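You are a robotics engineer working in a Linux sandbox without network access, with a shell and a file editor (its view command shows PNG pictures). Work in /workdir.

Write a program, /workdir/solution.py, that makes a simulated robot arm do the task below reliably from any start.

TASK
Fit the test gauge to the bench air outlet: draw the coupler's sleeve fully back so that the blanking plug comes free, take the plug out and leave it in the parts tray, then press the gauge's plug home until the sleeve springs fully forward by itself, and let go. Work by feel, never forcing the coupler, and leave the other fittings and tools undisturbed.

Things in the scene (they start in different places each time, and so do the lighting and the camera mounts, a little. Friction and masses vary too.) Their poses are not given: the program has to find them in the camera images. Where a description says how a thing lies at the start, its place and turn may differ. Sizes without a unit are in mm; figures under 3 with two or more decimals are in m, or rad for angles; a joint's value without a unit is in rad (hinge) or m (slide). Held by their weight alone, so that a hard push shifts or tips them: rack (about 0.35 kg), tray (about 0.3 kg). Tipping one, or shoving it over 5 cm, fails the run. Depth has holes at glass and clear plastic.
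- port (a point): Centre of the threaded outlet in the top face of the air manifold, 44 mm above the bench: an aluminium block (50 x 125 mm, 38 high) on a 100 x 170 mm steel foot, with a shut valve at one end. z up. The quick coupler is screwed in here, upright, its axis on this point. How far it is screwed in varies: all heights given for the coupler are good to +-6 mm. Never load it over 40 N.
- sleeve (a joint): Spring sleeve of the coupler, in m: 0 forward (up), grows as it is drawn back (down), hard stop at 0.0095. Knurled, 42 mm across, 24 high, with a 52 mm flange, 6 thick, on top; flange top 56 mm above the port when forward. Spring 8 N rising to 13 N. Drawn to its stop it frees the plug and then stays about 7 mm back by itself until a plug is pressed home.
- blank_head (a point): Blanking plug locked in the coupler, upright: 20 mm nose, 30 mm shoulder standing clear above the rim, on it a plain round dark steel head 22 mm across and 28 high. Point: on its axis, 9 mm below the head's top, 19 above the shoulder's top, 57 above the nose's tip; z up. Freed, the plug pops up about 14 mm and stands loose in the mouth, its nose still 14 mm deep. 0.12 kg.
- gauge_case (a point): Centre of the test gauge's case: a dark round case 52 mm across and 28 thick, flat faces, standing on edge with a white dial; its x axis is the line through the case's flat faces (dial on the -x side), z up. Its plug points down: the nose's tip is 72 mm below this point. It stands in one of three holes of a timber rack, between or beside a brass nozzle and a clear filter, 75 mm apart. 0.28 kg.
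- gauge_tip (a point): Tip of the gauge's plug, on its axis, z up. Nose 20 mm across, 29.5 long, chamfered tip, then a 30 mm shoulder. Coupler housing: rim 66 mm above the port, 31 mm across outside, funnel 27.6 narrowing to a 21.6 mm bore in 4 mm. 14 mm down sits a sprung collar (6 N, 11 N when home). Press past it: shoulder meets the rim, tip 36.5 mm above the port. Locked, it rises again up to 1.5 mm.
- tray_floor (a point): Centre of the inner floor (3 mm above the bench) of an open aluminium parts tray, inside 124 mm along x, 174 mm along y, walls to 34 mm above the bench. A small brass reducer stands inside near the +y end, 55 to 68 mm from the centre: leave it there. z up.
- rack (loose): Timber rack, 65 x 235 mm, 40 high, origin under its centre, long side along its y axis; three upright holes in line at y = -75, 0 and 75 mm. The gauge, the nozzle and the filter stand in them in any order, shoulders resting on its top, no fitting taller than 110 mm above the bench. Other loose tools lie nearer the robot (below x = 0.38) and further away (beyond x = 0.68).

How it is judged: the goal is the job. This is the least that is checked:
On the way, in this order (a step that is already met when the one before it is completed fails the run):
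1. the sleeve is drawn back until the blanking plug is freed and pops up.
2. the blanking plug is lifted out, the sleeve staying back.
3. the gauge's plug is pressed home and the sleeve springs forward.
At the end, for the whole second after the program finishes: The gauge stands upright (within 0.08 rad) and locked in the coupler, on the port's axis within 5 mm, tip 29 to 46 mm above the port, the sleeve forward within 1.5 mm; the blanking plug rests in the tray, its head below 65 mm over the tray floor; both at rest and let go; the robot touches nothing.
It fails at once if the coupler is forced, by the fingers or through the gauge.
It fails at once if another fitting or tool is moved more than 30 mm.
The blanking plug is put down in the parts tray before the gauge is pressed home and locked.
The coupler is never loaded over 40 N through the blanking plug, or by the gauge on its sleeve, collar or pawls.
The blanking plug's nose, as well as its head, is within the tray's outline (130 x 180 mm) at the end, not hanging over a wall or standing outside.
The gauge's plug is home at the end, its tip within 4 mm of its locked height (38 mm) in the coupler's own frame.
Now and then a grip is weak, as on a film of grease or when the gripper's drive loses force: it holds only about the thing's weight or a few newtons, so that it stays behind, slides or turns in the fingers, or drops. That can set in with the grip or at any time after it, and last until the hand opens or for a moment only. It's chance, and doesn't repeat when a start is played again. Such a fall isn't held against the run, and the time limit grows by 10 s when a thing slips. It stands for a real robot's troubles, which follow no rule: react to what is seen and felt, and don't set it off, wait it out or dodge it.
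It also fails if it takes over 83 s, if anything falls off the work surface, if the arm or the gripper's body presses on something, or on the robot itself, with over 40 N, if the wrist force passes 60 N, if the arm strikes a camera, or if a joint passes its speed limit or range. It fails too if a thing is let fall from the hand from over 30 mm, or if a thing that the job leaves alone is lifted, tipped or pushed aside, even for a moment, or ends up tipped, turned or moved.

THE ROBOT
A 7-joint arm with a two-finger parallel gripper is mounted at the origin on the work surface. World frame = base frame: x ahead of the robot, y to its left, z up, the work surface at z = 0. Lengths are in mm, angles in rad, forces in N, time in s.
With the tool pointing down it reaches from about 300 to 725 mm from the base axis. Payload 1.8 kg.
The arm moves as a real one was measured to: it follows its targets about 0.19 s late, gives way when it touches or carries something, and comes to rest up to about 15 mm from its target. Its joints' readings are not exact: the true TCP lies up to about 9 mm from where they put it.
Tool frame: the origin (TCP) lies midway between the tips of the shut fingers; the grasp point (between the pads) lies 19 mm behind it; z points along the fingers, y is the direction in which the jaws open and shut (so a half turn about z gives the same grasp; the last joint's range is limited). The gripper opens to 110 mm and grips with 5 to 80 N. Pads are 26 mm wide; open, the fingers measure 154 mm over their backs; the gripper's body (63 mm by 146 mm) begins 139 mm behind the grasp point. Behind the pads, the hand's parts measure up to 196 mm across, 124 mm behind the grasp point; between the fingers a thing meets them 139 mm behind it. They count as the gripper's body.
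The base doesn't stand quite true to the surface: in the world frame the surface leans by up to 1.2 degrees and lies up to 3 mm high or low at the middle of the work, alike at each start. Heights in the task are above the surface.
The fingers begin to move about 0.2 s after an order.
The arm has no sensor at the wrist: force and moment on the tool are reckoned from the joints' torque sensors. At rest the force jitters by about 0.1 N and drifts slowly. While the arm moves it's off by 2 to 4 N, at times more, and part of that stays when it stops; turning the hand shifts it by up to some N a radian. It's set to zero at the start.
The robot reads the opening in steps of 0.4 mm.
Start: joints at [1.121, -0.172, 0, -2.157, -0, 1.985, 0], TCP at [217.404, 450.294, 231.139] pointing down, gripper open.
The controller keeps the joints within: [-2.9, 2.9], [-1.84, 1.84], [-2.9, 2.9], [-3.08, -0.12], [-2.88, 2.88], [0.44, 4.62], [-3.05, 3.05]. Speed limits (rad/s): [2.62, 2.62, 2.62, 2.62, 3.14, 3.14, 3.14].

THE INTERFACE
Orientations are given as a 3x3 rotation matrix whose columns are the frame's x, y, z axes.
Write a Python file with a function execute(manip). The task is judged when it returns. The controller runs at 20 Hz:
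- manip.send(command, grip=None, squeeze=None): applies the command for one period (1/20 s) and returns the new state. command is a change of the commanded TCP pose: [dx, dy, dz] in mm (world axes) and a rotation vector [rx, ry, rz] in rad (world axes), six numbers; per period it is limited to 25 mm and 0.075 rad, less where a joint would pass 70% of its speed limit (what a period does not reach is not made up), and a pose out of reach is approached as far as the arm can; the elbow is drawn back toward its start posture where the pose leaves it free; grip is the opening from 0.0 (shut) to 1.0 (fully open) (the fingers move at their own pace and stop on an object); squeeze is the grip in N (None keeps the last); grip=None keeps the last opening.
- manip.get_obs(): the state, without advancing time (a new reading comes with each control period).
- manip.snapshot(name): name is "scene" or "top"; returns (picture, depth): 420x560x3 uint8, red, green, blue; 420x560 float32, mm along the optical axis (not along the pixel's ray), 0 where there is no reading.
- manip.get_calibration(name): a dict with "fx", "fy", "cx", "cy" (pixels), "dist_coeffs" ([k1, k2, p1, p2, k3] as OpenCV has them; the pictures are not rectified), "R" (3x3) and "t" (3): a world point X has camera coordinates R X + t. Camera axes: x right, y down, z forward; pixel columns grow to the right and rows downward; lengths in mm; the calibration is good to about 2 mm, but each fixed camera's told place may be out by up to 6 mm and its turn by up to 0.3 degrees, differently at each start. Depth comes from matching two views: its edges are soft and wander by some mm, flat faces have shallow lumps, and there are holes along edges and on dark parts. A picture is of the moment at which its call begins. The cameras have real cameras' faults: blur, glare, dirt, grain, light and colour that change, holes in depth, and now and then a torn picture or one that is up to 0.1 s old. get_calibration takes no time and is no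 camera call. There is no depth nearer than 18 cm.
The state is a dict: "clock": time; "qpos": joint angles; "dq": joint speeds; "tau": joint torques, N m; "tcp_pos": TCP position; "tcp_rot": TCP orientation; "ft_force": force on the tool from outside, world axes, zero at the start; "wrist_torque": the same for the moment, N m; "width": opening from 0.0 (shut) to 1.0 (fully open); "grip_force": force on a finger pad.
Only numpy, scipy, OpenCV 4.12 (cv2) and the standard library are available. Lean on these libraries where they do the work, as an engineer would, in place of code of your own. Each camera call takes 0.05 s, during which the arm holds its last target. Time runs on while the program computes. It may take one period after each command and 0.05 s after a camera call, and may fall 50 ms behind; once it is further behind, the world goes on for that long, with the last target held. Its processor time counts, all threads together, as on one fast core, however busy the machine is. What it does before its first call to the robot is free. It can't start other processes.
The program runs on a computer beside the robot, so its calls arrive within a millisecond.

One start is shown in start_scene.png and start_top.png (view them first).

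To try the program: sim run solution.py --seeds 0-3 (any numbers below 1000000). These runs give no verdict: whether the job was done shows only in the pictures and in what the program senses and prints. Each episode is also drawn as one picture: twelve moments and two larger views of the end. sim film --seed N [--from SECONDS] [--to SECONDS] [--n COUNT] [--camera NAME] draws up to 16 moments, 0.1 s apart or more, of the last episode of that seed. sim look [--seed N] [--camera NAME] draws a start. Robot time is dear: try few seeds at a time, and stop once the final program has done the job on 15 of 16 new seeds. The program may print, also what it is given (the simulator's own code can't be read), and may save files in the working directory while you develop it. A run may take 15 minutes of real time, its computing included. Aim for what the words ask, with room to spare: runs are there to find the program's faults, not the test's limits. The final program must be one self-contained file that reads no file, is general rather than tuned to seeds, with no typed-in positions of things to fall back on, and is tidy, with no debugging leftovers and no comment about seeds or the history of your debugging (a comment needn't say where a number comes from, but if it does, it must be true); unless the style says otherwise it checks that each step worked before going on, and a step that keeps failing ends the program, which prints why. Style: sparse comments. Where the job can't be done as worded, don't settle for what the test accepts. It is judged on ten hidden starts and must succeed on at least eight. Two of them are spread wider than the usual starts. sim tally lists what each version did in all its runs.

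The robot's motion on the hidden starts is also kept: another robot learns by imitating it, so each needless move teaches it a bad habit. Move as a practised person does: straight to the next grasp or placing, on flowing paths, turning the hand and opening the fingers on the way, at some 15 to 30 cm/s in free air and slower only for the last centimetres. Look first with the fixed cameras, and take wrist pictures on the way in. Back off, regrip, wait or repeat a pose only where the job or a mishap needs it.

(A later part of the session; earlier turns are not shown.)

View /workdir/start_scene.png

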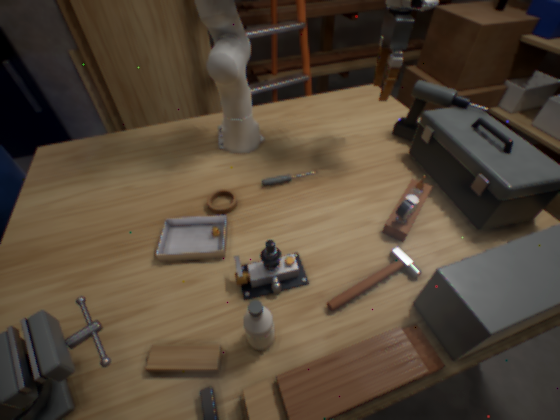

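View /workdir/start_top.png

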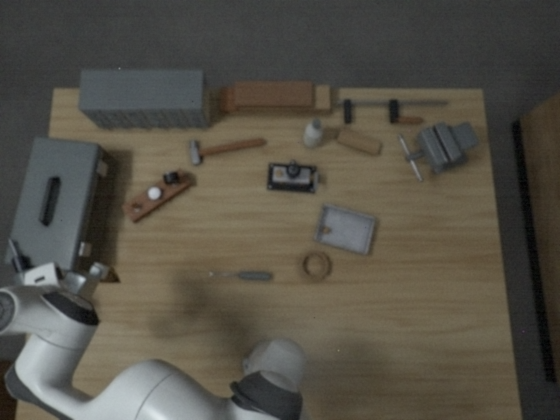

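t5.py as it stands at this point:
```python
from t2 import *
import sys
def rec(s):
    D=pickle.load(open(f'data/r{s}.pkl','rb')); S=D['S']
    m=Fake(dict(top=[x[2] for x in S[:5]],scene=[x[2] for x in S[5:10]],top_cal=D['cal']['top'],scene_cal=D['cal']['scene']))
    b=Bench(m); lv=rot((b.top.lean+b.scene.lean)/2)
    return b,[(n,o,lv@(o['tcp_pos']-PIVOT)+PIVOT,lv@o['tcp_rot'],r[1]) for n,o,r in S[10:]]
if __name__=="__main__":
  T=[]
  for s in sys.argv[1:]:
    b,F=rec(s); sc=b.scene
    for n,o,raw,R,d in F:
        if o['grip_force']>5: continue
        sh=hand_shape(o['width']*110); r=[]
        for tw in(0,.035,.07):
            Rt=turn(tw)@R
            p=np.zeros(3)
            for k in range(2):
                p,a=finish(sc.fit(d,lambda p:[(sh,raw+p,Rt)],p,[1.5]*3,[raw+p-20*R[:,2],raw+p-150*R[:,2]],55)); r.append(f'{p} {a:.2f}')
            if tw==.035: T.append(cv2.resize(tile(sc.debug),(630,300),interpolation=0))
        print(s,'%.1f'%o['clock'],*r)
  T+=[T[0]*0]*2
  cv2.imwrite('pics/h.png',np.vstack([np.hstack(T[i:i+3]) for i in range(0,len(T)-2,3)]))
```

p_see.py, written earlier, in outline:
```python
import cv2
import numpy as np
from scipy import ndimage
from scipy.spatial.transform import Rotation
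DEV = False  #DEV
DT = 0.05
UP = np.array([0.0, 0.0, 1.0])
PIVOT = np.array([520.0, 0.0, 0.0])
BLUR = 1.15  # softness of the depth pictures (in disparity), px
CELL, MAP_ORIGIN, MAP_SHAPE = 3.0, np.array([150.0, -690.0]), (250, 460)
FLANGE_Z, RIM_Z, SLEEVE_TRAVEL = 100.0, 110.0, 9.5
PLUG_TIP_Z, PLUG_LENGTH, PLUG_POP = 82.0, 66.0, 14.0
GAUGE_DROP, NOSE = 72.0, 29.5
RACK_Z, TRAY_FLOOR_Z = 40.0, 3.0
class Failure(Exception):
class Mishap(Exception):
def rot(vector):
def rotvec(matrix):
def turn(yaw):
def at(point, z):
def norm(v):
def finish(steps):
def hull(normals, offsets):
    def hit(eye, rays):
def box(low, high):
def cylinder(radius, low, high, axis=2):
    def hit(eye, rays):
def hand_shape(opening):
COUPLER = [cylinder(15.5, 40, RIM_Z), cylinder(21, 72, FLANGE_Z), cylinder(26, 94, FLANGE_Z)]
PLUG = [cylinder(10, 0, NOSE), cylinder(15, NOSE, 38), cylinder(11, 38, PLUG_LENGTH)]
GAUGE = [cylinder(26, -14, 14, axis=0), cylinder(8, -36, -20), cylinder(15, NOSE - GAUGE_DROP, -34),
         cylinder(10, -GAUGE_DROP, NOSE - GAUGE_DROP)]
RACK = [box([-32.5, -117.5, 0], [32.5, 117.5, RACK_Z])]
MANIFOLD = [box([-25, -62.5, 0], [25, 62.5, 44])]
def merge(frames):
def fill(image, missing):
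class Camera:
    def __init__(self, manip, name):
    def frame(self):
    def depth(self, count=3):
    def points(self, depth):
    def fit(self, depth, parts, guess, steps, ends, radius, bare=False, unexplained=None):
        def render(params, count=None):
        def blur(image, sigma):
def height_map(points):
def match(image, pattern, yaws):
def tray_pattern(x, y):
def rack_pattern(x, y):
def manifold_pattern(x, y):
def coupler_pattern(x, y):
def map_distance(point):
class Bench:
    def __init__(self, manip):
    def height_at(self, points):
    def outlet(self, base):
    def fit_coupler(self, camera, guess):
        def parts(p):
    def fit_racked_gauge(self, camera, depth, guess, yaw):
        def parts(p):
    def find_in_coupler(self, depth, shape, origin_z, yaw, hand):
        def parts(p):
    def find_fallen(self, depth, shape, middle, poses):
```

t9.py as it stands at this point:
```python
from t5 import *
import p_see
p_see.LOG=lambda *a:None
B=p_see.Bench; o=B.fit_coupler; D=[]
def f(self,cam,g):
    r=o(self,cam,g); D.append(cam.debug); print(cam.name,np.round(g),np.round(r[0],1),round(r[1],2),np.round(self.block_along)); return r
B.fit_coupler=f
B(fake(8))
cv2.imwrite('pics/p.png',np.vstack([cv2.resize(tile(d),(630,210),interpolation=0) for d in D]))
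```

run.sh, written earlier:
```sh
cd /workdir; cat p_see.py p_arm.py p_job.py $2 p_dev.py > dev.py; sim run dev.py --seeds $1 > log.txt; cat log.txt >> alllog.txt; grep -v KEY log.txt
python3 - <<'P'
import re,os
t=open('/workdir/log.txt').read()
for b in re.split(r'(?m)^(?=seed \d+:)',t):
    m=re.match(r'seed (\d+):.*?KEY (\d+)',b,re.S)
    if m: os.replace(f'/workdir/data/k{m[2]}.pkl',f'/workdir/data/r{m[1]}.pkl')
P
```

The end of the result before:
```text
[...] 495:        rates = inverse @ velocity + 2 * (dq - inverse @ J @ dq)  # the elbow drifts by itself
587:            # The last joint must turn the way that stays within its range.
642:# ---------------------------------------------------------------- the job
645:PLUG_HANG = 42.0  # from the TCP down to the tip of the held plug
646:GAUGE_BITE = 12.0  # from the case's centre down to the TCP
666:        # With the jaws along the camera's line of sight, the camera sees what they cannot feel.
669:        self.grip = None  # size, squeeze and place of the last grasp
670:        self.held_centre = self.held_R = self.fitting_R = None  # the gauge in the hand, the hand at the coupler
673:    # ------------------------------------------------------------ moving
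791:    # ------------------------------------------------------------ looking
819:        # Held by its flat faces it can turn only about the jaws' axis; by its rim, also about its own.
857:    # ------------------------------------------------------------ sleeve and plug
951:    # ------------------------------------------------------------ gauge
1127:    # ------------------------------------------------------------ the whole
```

```bash
cd /workdir && sim run solution.py --seeds 100-103 | tee -a final.txt
```

```text
seed 100: ran (28.13 s, 0.23 s of it while the program computed)
  peaks (forces smoothed over 0.04 s; joint_speed as a share of its limit): {'wrist_N': 23.85, 'joint_speed': 0.43}
  printed:
    The gauge is fitted and the plug is in the tray.
seed 101: ran (28.15 s, 0.25 s of it while the program computed)
  peaks (forces smoothed over 0.04 s; joint_speed as a share of its limit): {'wrist_N': 20.63, 'joint_speed': 0.38}
  printed:
    The gauge is fitted and the plug is in the tray.
seed 102: ran (29.98 s, 0.23 s of it while the program computed)
  peaks (forces smoothed over 0.04 s; joint_speed as a share of its limit): {'wrist_N': 21.1, 'joint_speed': 0.27}
  printed:
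    The gauge is fitted and the plug is in the tray.
seed 103: ran (27.66 s, 0.21 s of it while the program computed)
  peaks (forces smoothed over 0.04 s; joint_speed as a share of its limit): {'wrist_N': 22.39, 'joint_speed': 0.28}
  printed:
    The gauge is fitted and the plug is in the tray.
seed 100 drawn, picture: /workdir/pics/film_53_100.png
seed 101 drawn, picture: /workdir/pics/film_53_101.png
seed 102 drawn, picture: /workdir/pics/film_53_102.png
seed 103 drawn, picture: /workdir/pics/film_53_103.png
4 run
```

View /workdir/pics/film_53_100.png

```bash
cd /workdir && cat > ends.py <<'P'
import sys,cv2,glob,numpy as np
rows=[]
for s in sys.argv[1:]:
    f=sorted(glob.glob(f'pics/film_*_{s}.png'),key=lambda f:int(f.split('_')[1]))[-1]; im=cv2.imread(f)
    a=cv2.resize(im[:225,:300],(600,450),interpolation=cv2.INTER_CUBIC)
    r=np.hstack([a,im[675:,600:],im[675:,:600]]); cv2.putText(r,s,(10,50),0,1,(0,255,255),2); rows.append(r)
cv2.imwrite('pics/e.png',np.vstack(rows))
P
python3 ends.py 100 101 102 103
```

View /workdir/pics/e.png

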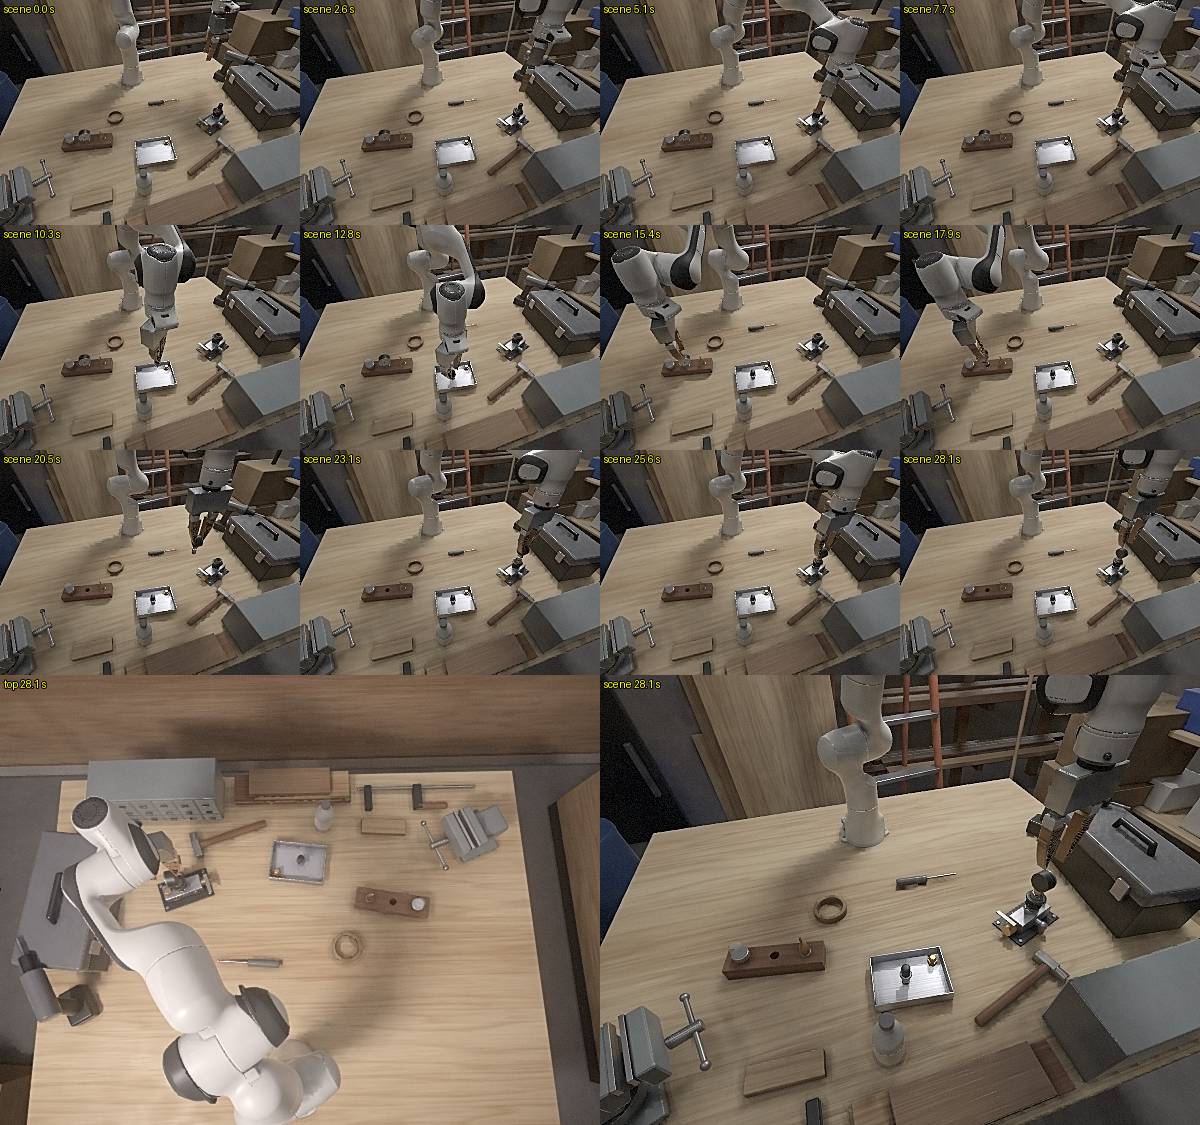

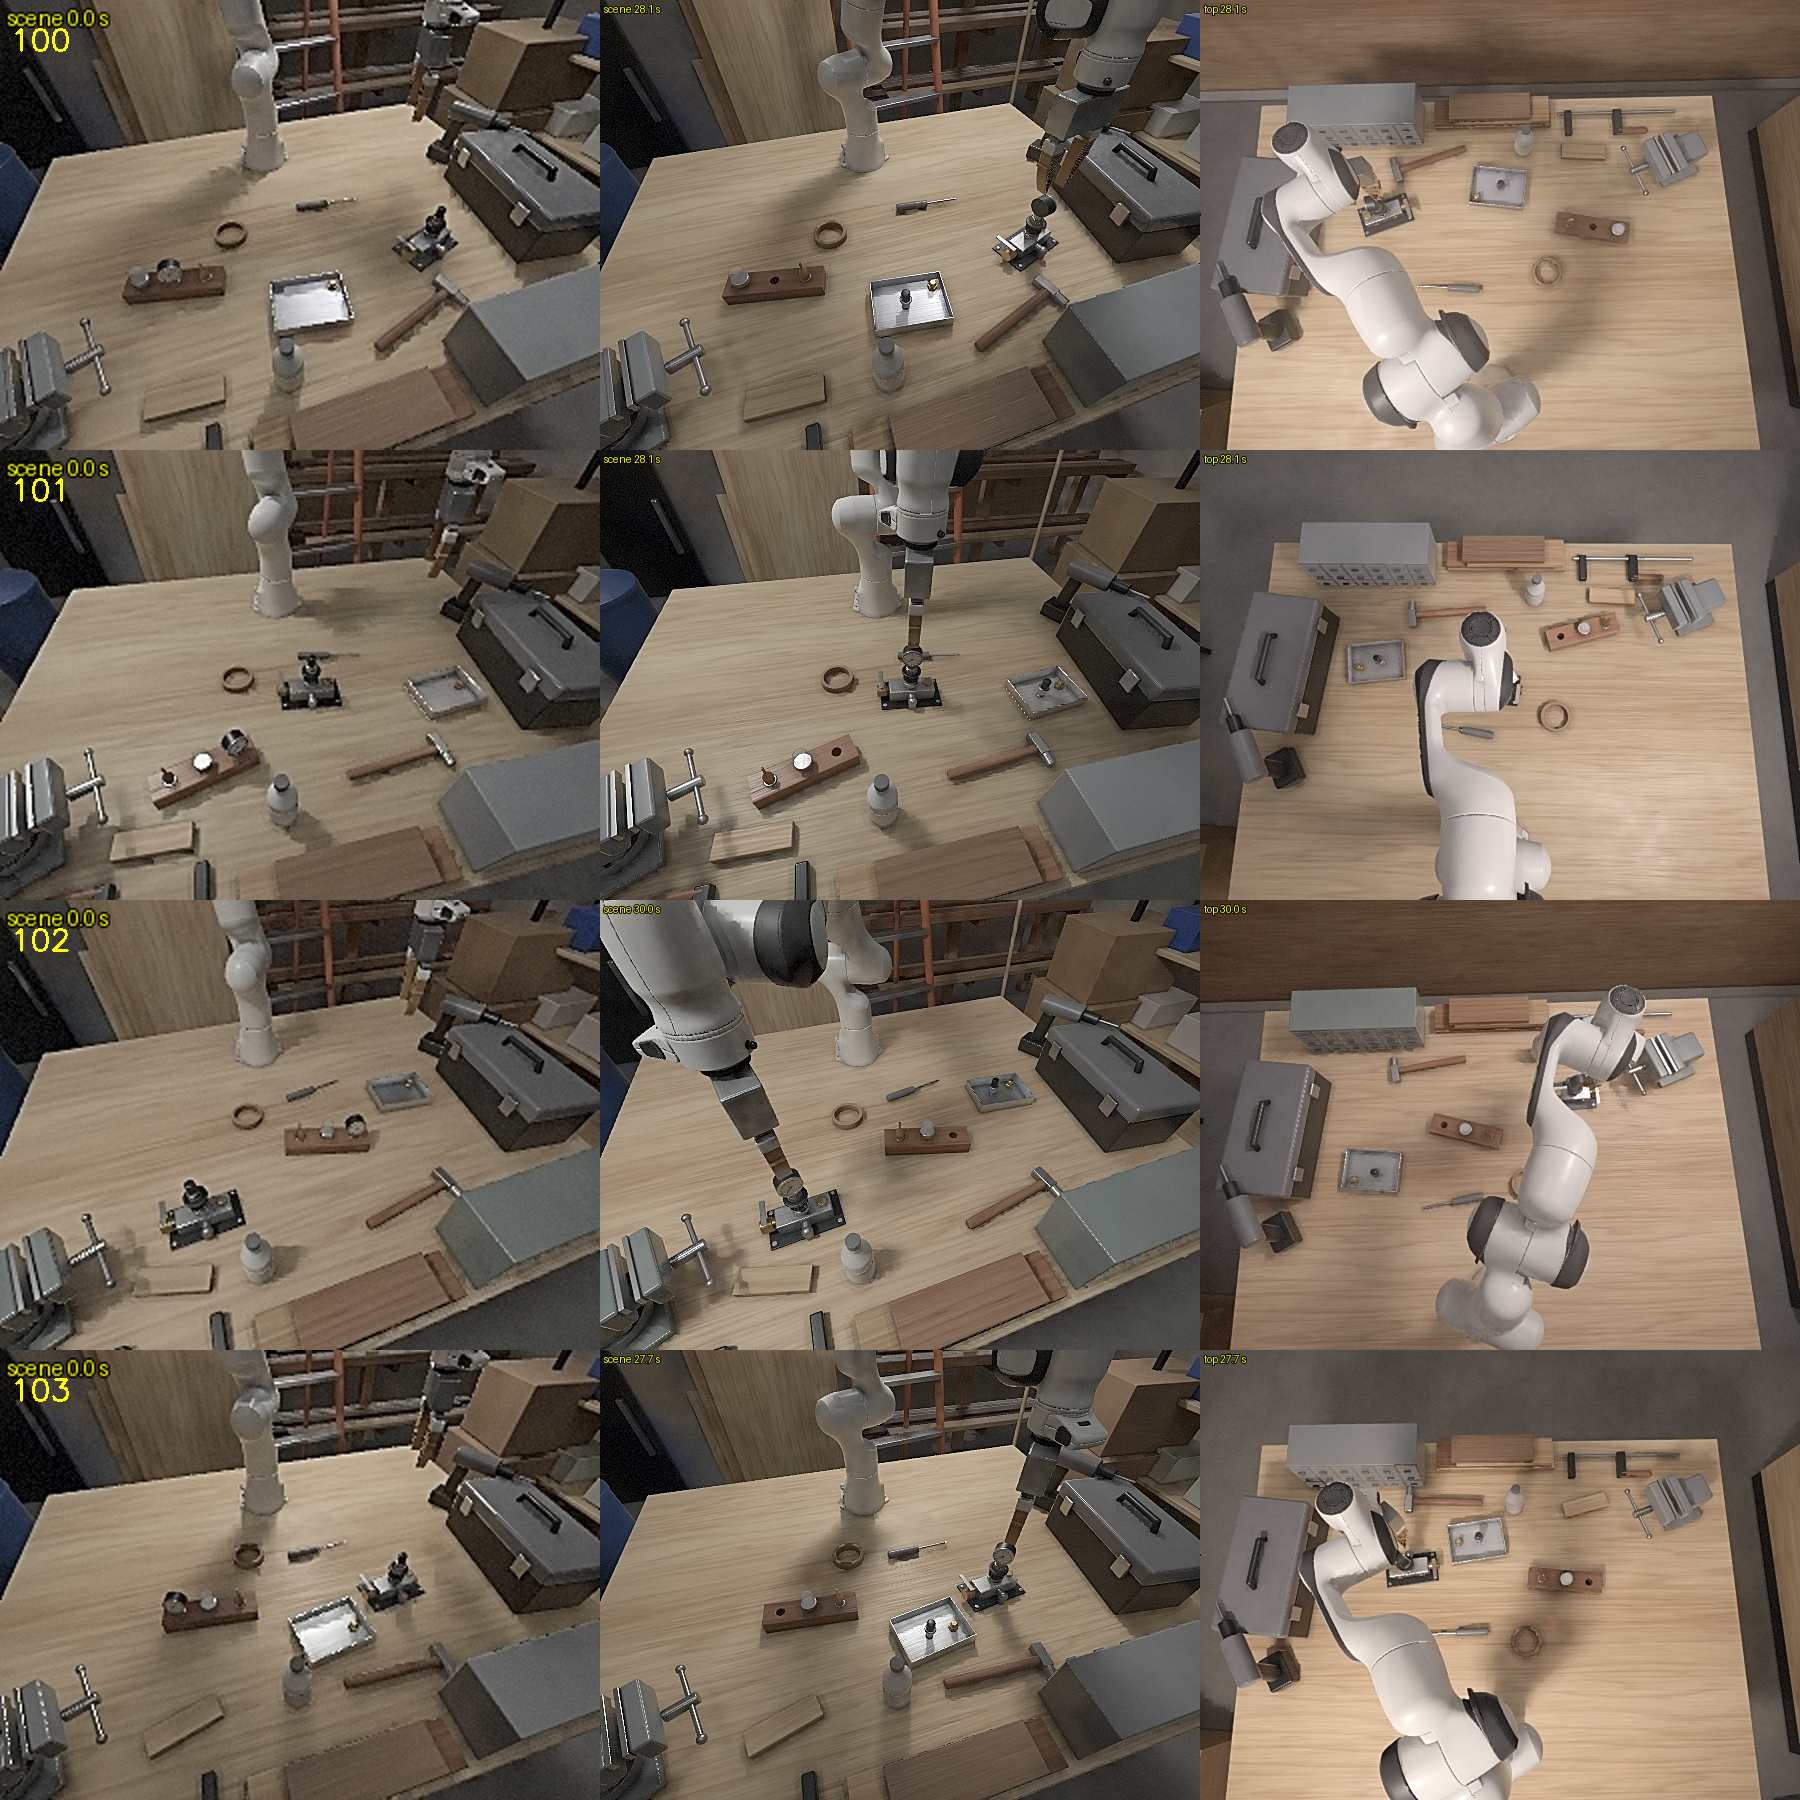

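```bash
cd /workdir && sim run solution.py --seeds 104-107 | tee -a final.txt | grep -v drawn; python3 ends.py 104 105 106 107
```

View /workdir/pics/e.png

```text
seed 104: ran (29.42 s, 0.23 s of it while the program computed)
  peaks (forces smoothed over 0.04 s; joint_speed as a share of its limit): {'wrist_N': 22.71, 'joint_speed': 0.25}
  printed:
    The gauge is fitted and the plug is in the tray.
seed 105: ran (1.99 s, 0.19 s of it while the program computed)
  peaks (forces smoothed over 0.04 s; joint_speed as a share of its limit): {'wrist_N': 0.04, 'joint_speed': 0.0}
  printed:
    Stopped: the coupler does not fit its description.
seed 106: ran (28.06 s, 0.21 s of it while the program computed)
  peaks (forces smoothed over 0.04 s; joint_speed as a share of its limit): {'wrist_N': 20.65, 'joint_speed': 0.44}
  printed:
    The grip is weak: taking it anew.
    The gauge is fitted and the plug is in the tray.
seed 107: ran (28.53 s, 0.23 s of it while the program computed)
  peaks (forces smoothed over 0.04 s; joint_speed as a share of its limit): {'wrist_N': 22.8, 'joint_speed': 0.46}
  printed:
    The gauge is fitted and the plug is in the tray.
4 run
Traceback (most recent call last):
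  File "/workdir/ends.py", line 4, in <module>
    f=sorted(glob.glob(f'pics/film_*_{s}.png'),key=lambda f:int(f.split('_')[1]))[-1]; im=cv2.imread(f)
      ~~~~~~~~~~~~~~~~~~~~~~~~~~~~~~~~~~~~~~~~~~~~~~~~~~~~~~~~~~~~~~~~~~~~~~~~~~~^^^^
IndexError: list index out of range
```

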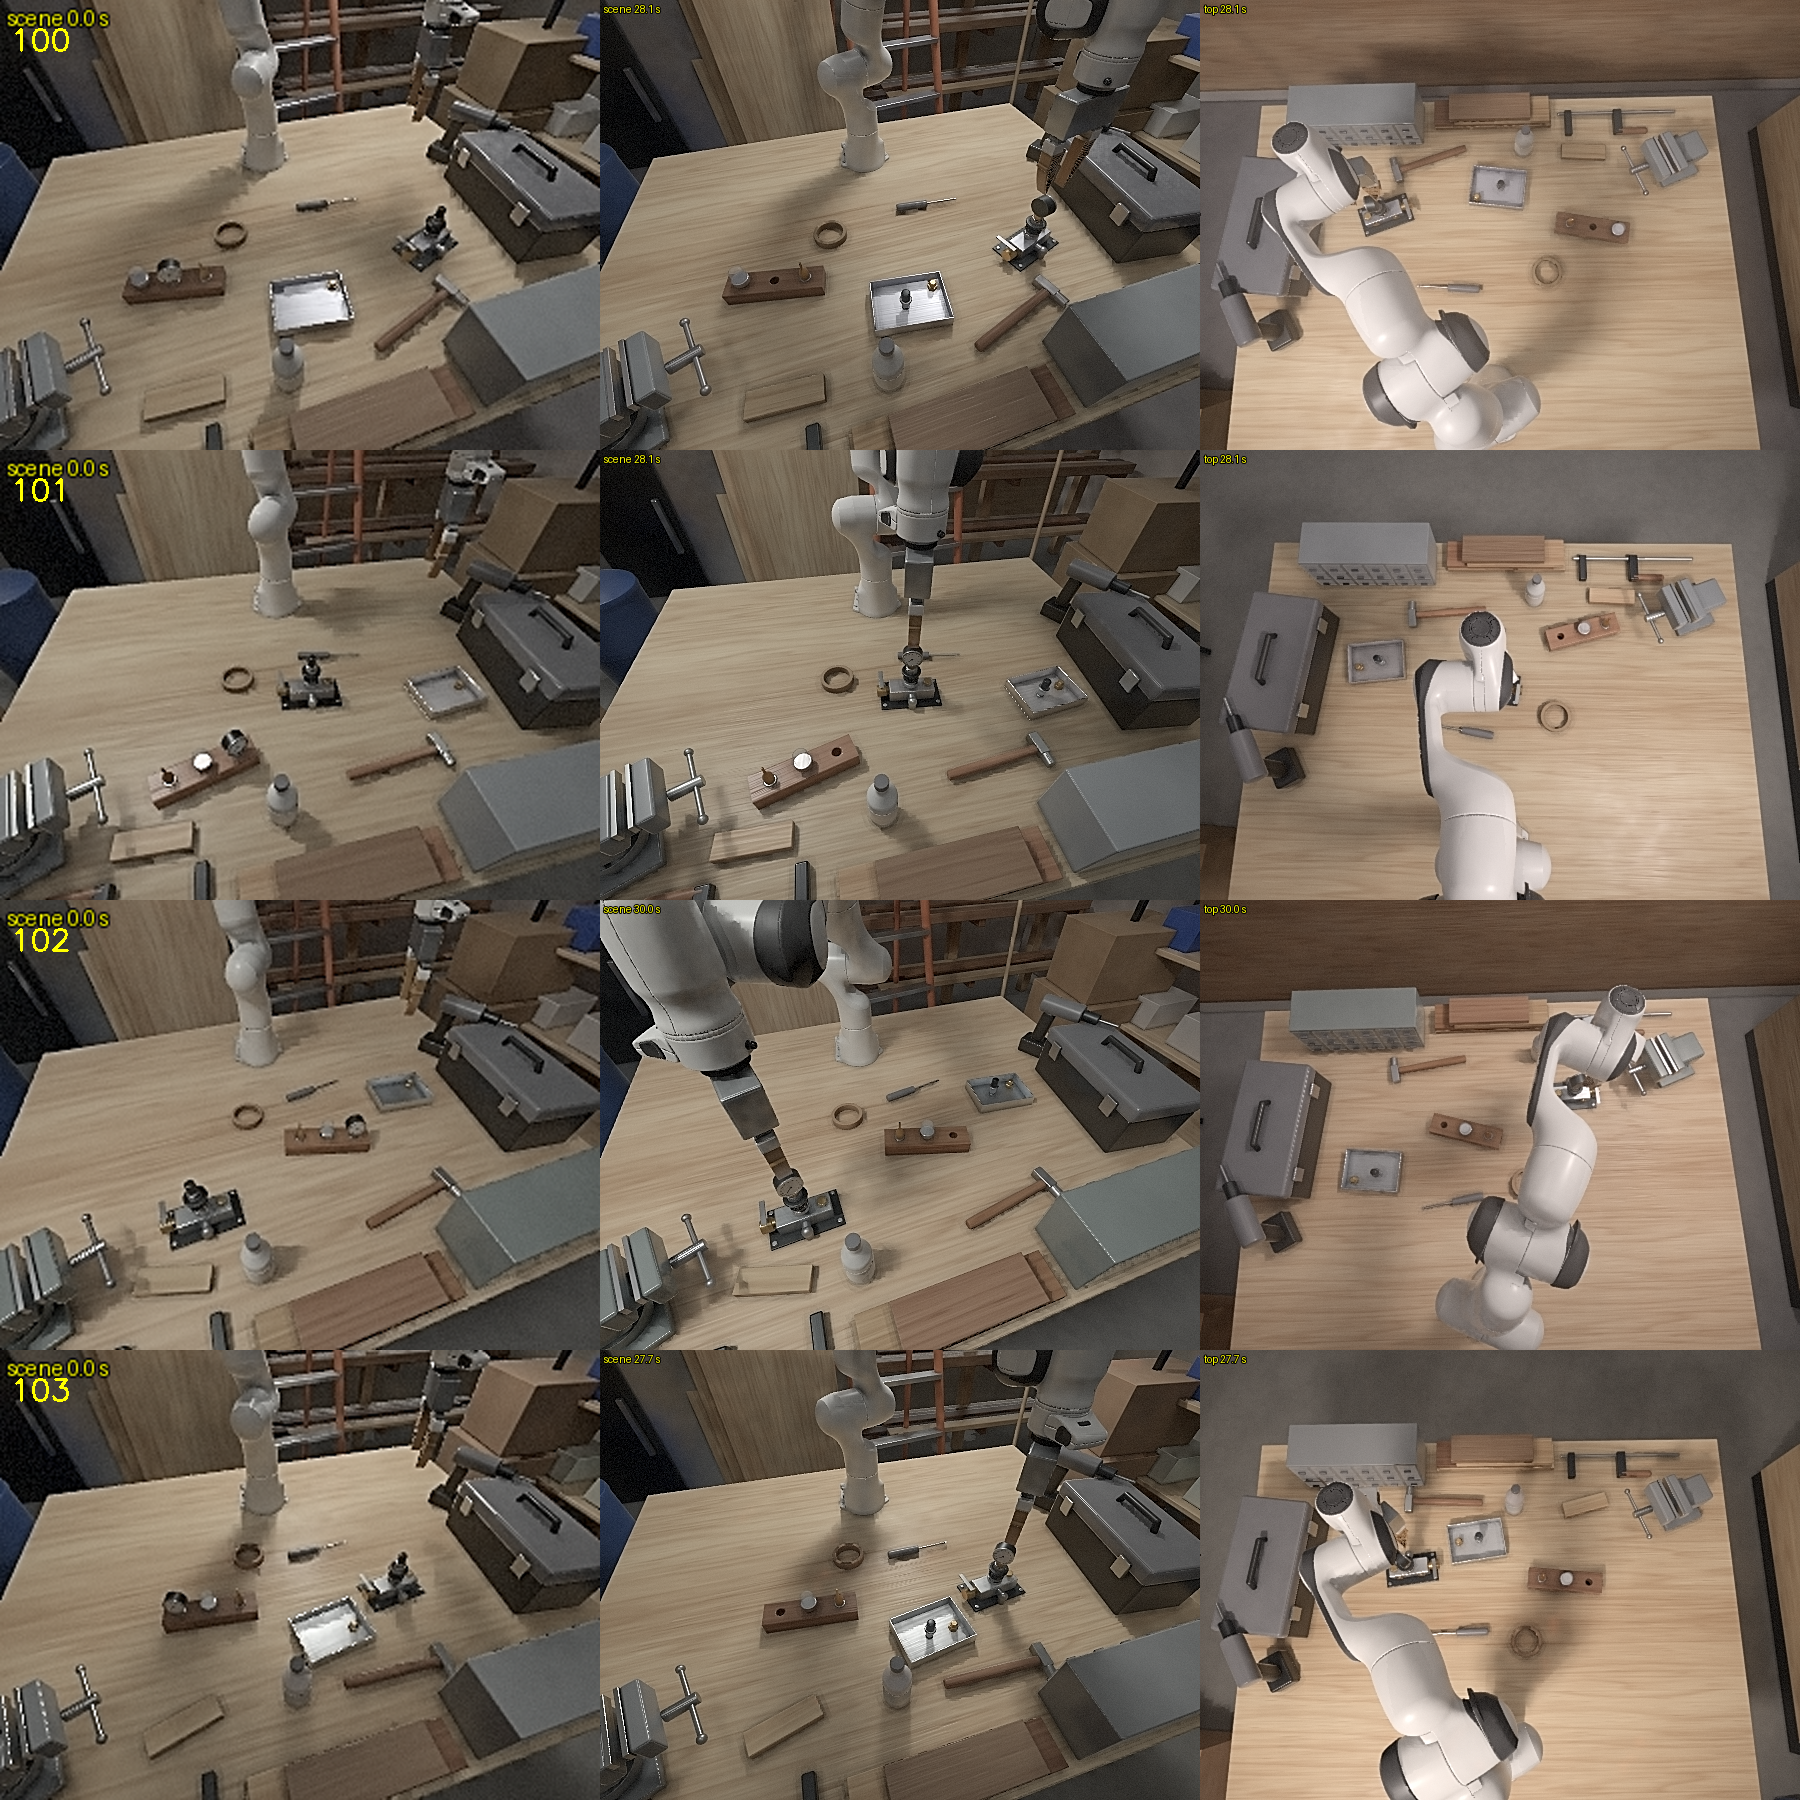

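```bash
cd /workdir && tail -5 final.txt; bash run.sh 105; cat > t9.py <<'P'
from t5 import *
import p_see,sys
p_see.LOG=lambda *a:None; p_see.DEV=False
B=p_see.Bench; o=B.fit_coupler; D=[]
def f(self,cam,g):
    r=o(self,cam,g); D.append(cam.debug); print(cam.name,np.round(g),np.round(r[0],1),round(r[1],2),np.round(self.block_along)); return r
B.fit_coupler=f
try: rec(sys.argv[1])
except Exception as e: print(e)
S=pickle.load(open(f'data/r{sys.argv[1]}.pkl','rb'))['S']
a=np.vstack([cv2.resize(tile(d),(1120,370),interpolation=0) for d in D])
cv2.imwrite('pics/p.png',np.vstack([np.hstack([S[0][2][0],S[5][2][0]])[...,::-1],a]))
P
python3 t9.py 105
```

View /workdir/pics/p.png

```text
    The gauge is fitted and the plug is in the tray.
seed 104 drawn, picture: /workdir/pics/film_57_104.png
seed 106 drawn, picture: /workdir/pics/film_57_106.png
seed 107 drawn, picture: /workdir/pics/film_57_107.png
4 run
seed 105: ran (1.97 s, 0.17 s of it while the program computed)
  peaks (forces smoothed over 0.04 s; joint_speed as a share of its limit): {'wrist_N': 0.04, 'joint_speed': 0.0}
  printed:
    0.57 scores 10.64 0.92 
    0.68 posts [0.83, 0.44, 0.46, 0.47, 0.42, 0.72]
    Stopped: the coupler does not fit its description.
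1 run
top [432. 279.   0.] [431.5 275.5   0.9] 0.9 [-0.  0.  0.]
scene [431. 276.   1.] [411.7 269.   -6.2] 0.56 [-0.  0.  0.]
the coupler does not fit its description
```

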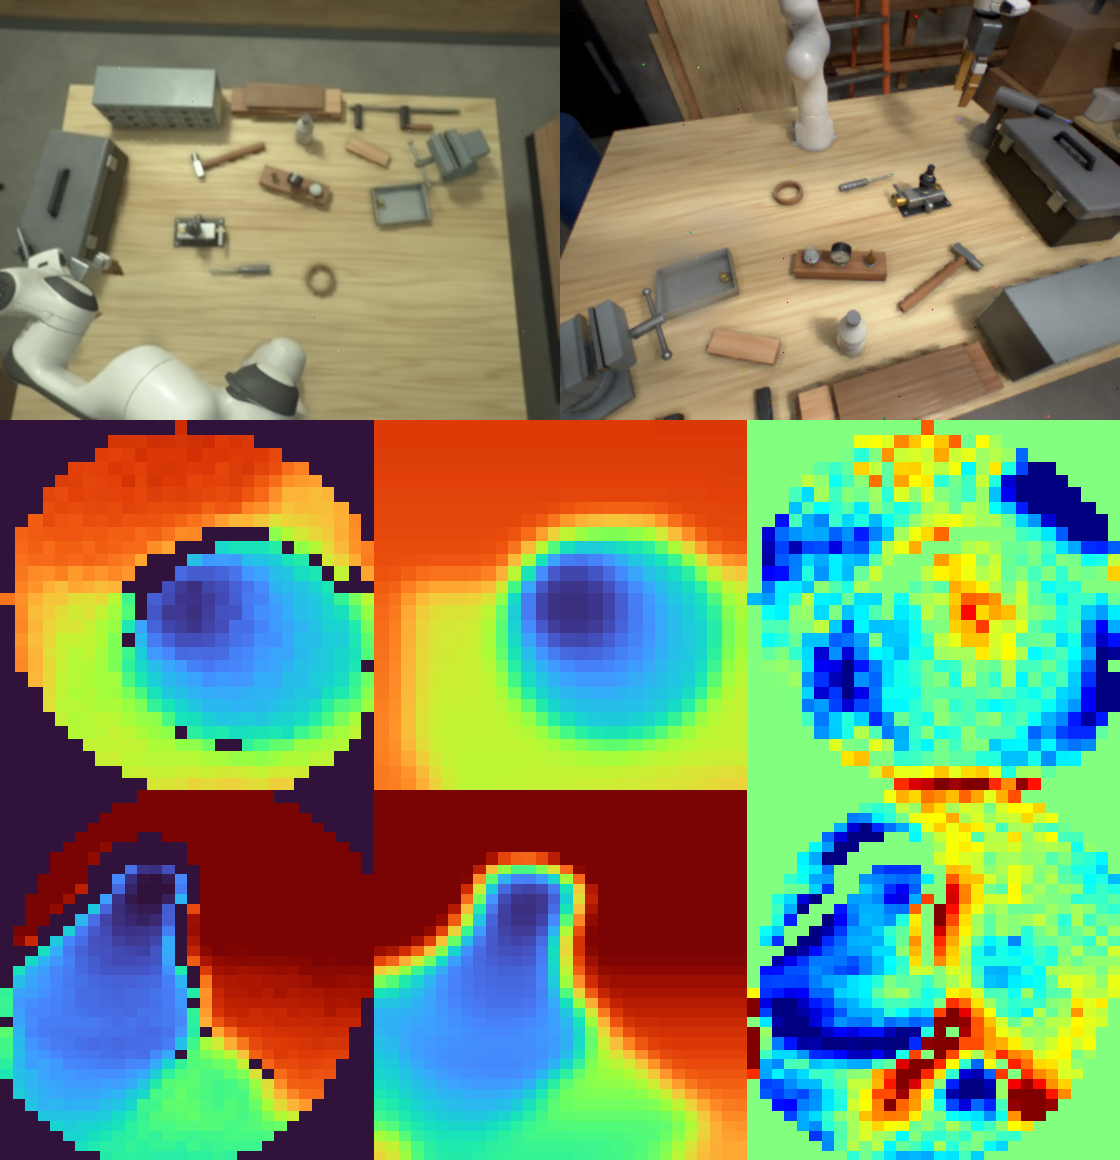

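```bash
cd /workdir && cat > t10.py <<'P'
from t5 import *
import p_see,sys,glob,re
p_see.LOG=lambda *a:None; p_see.DEV=False
rng=np.random.default_rng(0); R_=dict(c=[],g=[],h=[])
def dirs(n,m):
    v=rng.normal(size=(n,3))*[1,1,.4]; return m*v/np.linalg.norm(v,axis=1)[:,None]
for s in list(range(12,24)):
    b,F=rec(s); sc=b.scene
    for m in (15,25):
      for d in dirs(4,m):
        p,a=b.fit_coupler(sc,b.coupler+d); R_['c'].append((m,norm(p-b.coupler),a))
      for d in dirs(4,m*.6):
        p,y,a=b.fit_racked_gauge(sc,sc.first,b.gauge+d,b.gauge_yaw); R_['g'].append((m,norm(p-b.gauge),a))
    n,o,raw,R,dep=F[0]; R=R@turn(-.033); sh=hand_shape(o['width']*110)
    def hf(p): return finish(sc.fit(dep,lambda p:[(sh,raw+p,R)],p,[1.5]*3,[raw+p-20*R[:,2],raw+p-140*R[:,2]],55))
    p0=hf(hf(np.zeros(3))[0])[0]
    for m in (15,25):
      for d in dirs(4,m):
        p,a=hf(p0+d); R_['h'].append((m,norm(p-p0),a))
for k,v in R_.items():
    v=np.array(v)
    for m in (15,25):
        w=v[v[:,0]==m]; print(k,m,'err pct',np.percentile(w[:,1],[50,80,90,100]).round(1),'min agr',w[:,2].min().round(2),'bad but accepted',[(round(e,1),round(a,2)) for _,e,a in w.tolist() if e>2 and a>.6][:8])
P
python3 t10.py
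```

```text
c 15 err pct [0.5 0.6 0.7 0.8] min agr 0.82 bad but accepted []
c 25 err pct [ 1.   2.2  4.  14. ] min agr 0.28 bad but accepted [(5.5, 0.61), (2.4, 0.76), (2.3, 0.69), (3.2, 0.65), (2.4, 0.7), (4.8, 0.62)]
g 15 err pct [0.1 0.1 0.2 0.2] min agr 0.89 bad but accepted []
g 25 err pct [0.2 0.3 0.3 0.5] min agr 0.89 bad but accepted []
h 15 err pct [0.3 0.9 1.2 2. ] min agr 0.87 bad but accepted [(2.0, 0.87), (2.0, 0.88)]
h 25 err pct [ 3.  10.9 12.  17.3] min agr 0.49 bad but accepted [(2.4, 0.75), (10.2, 0.65), (7.5, 0.72), (2.5, 0.84), (9.2, 0.65), (3.6, 0.87), (6.9, 0.72), (2.7, 0.88)]
```

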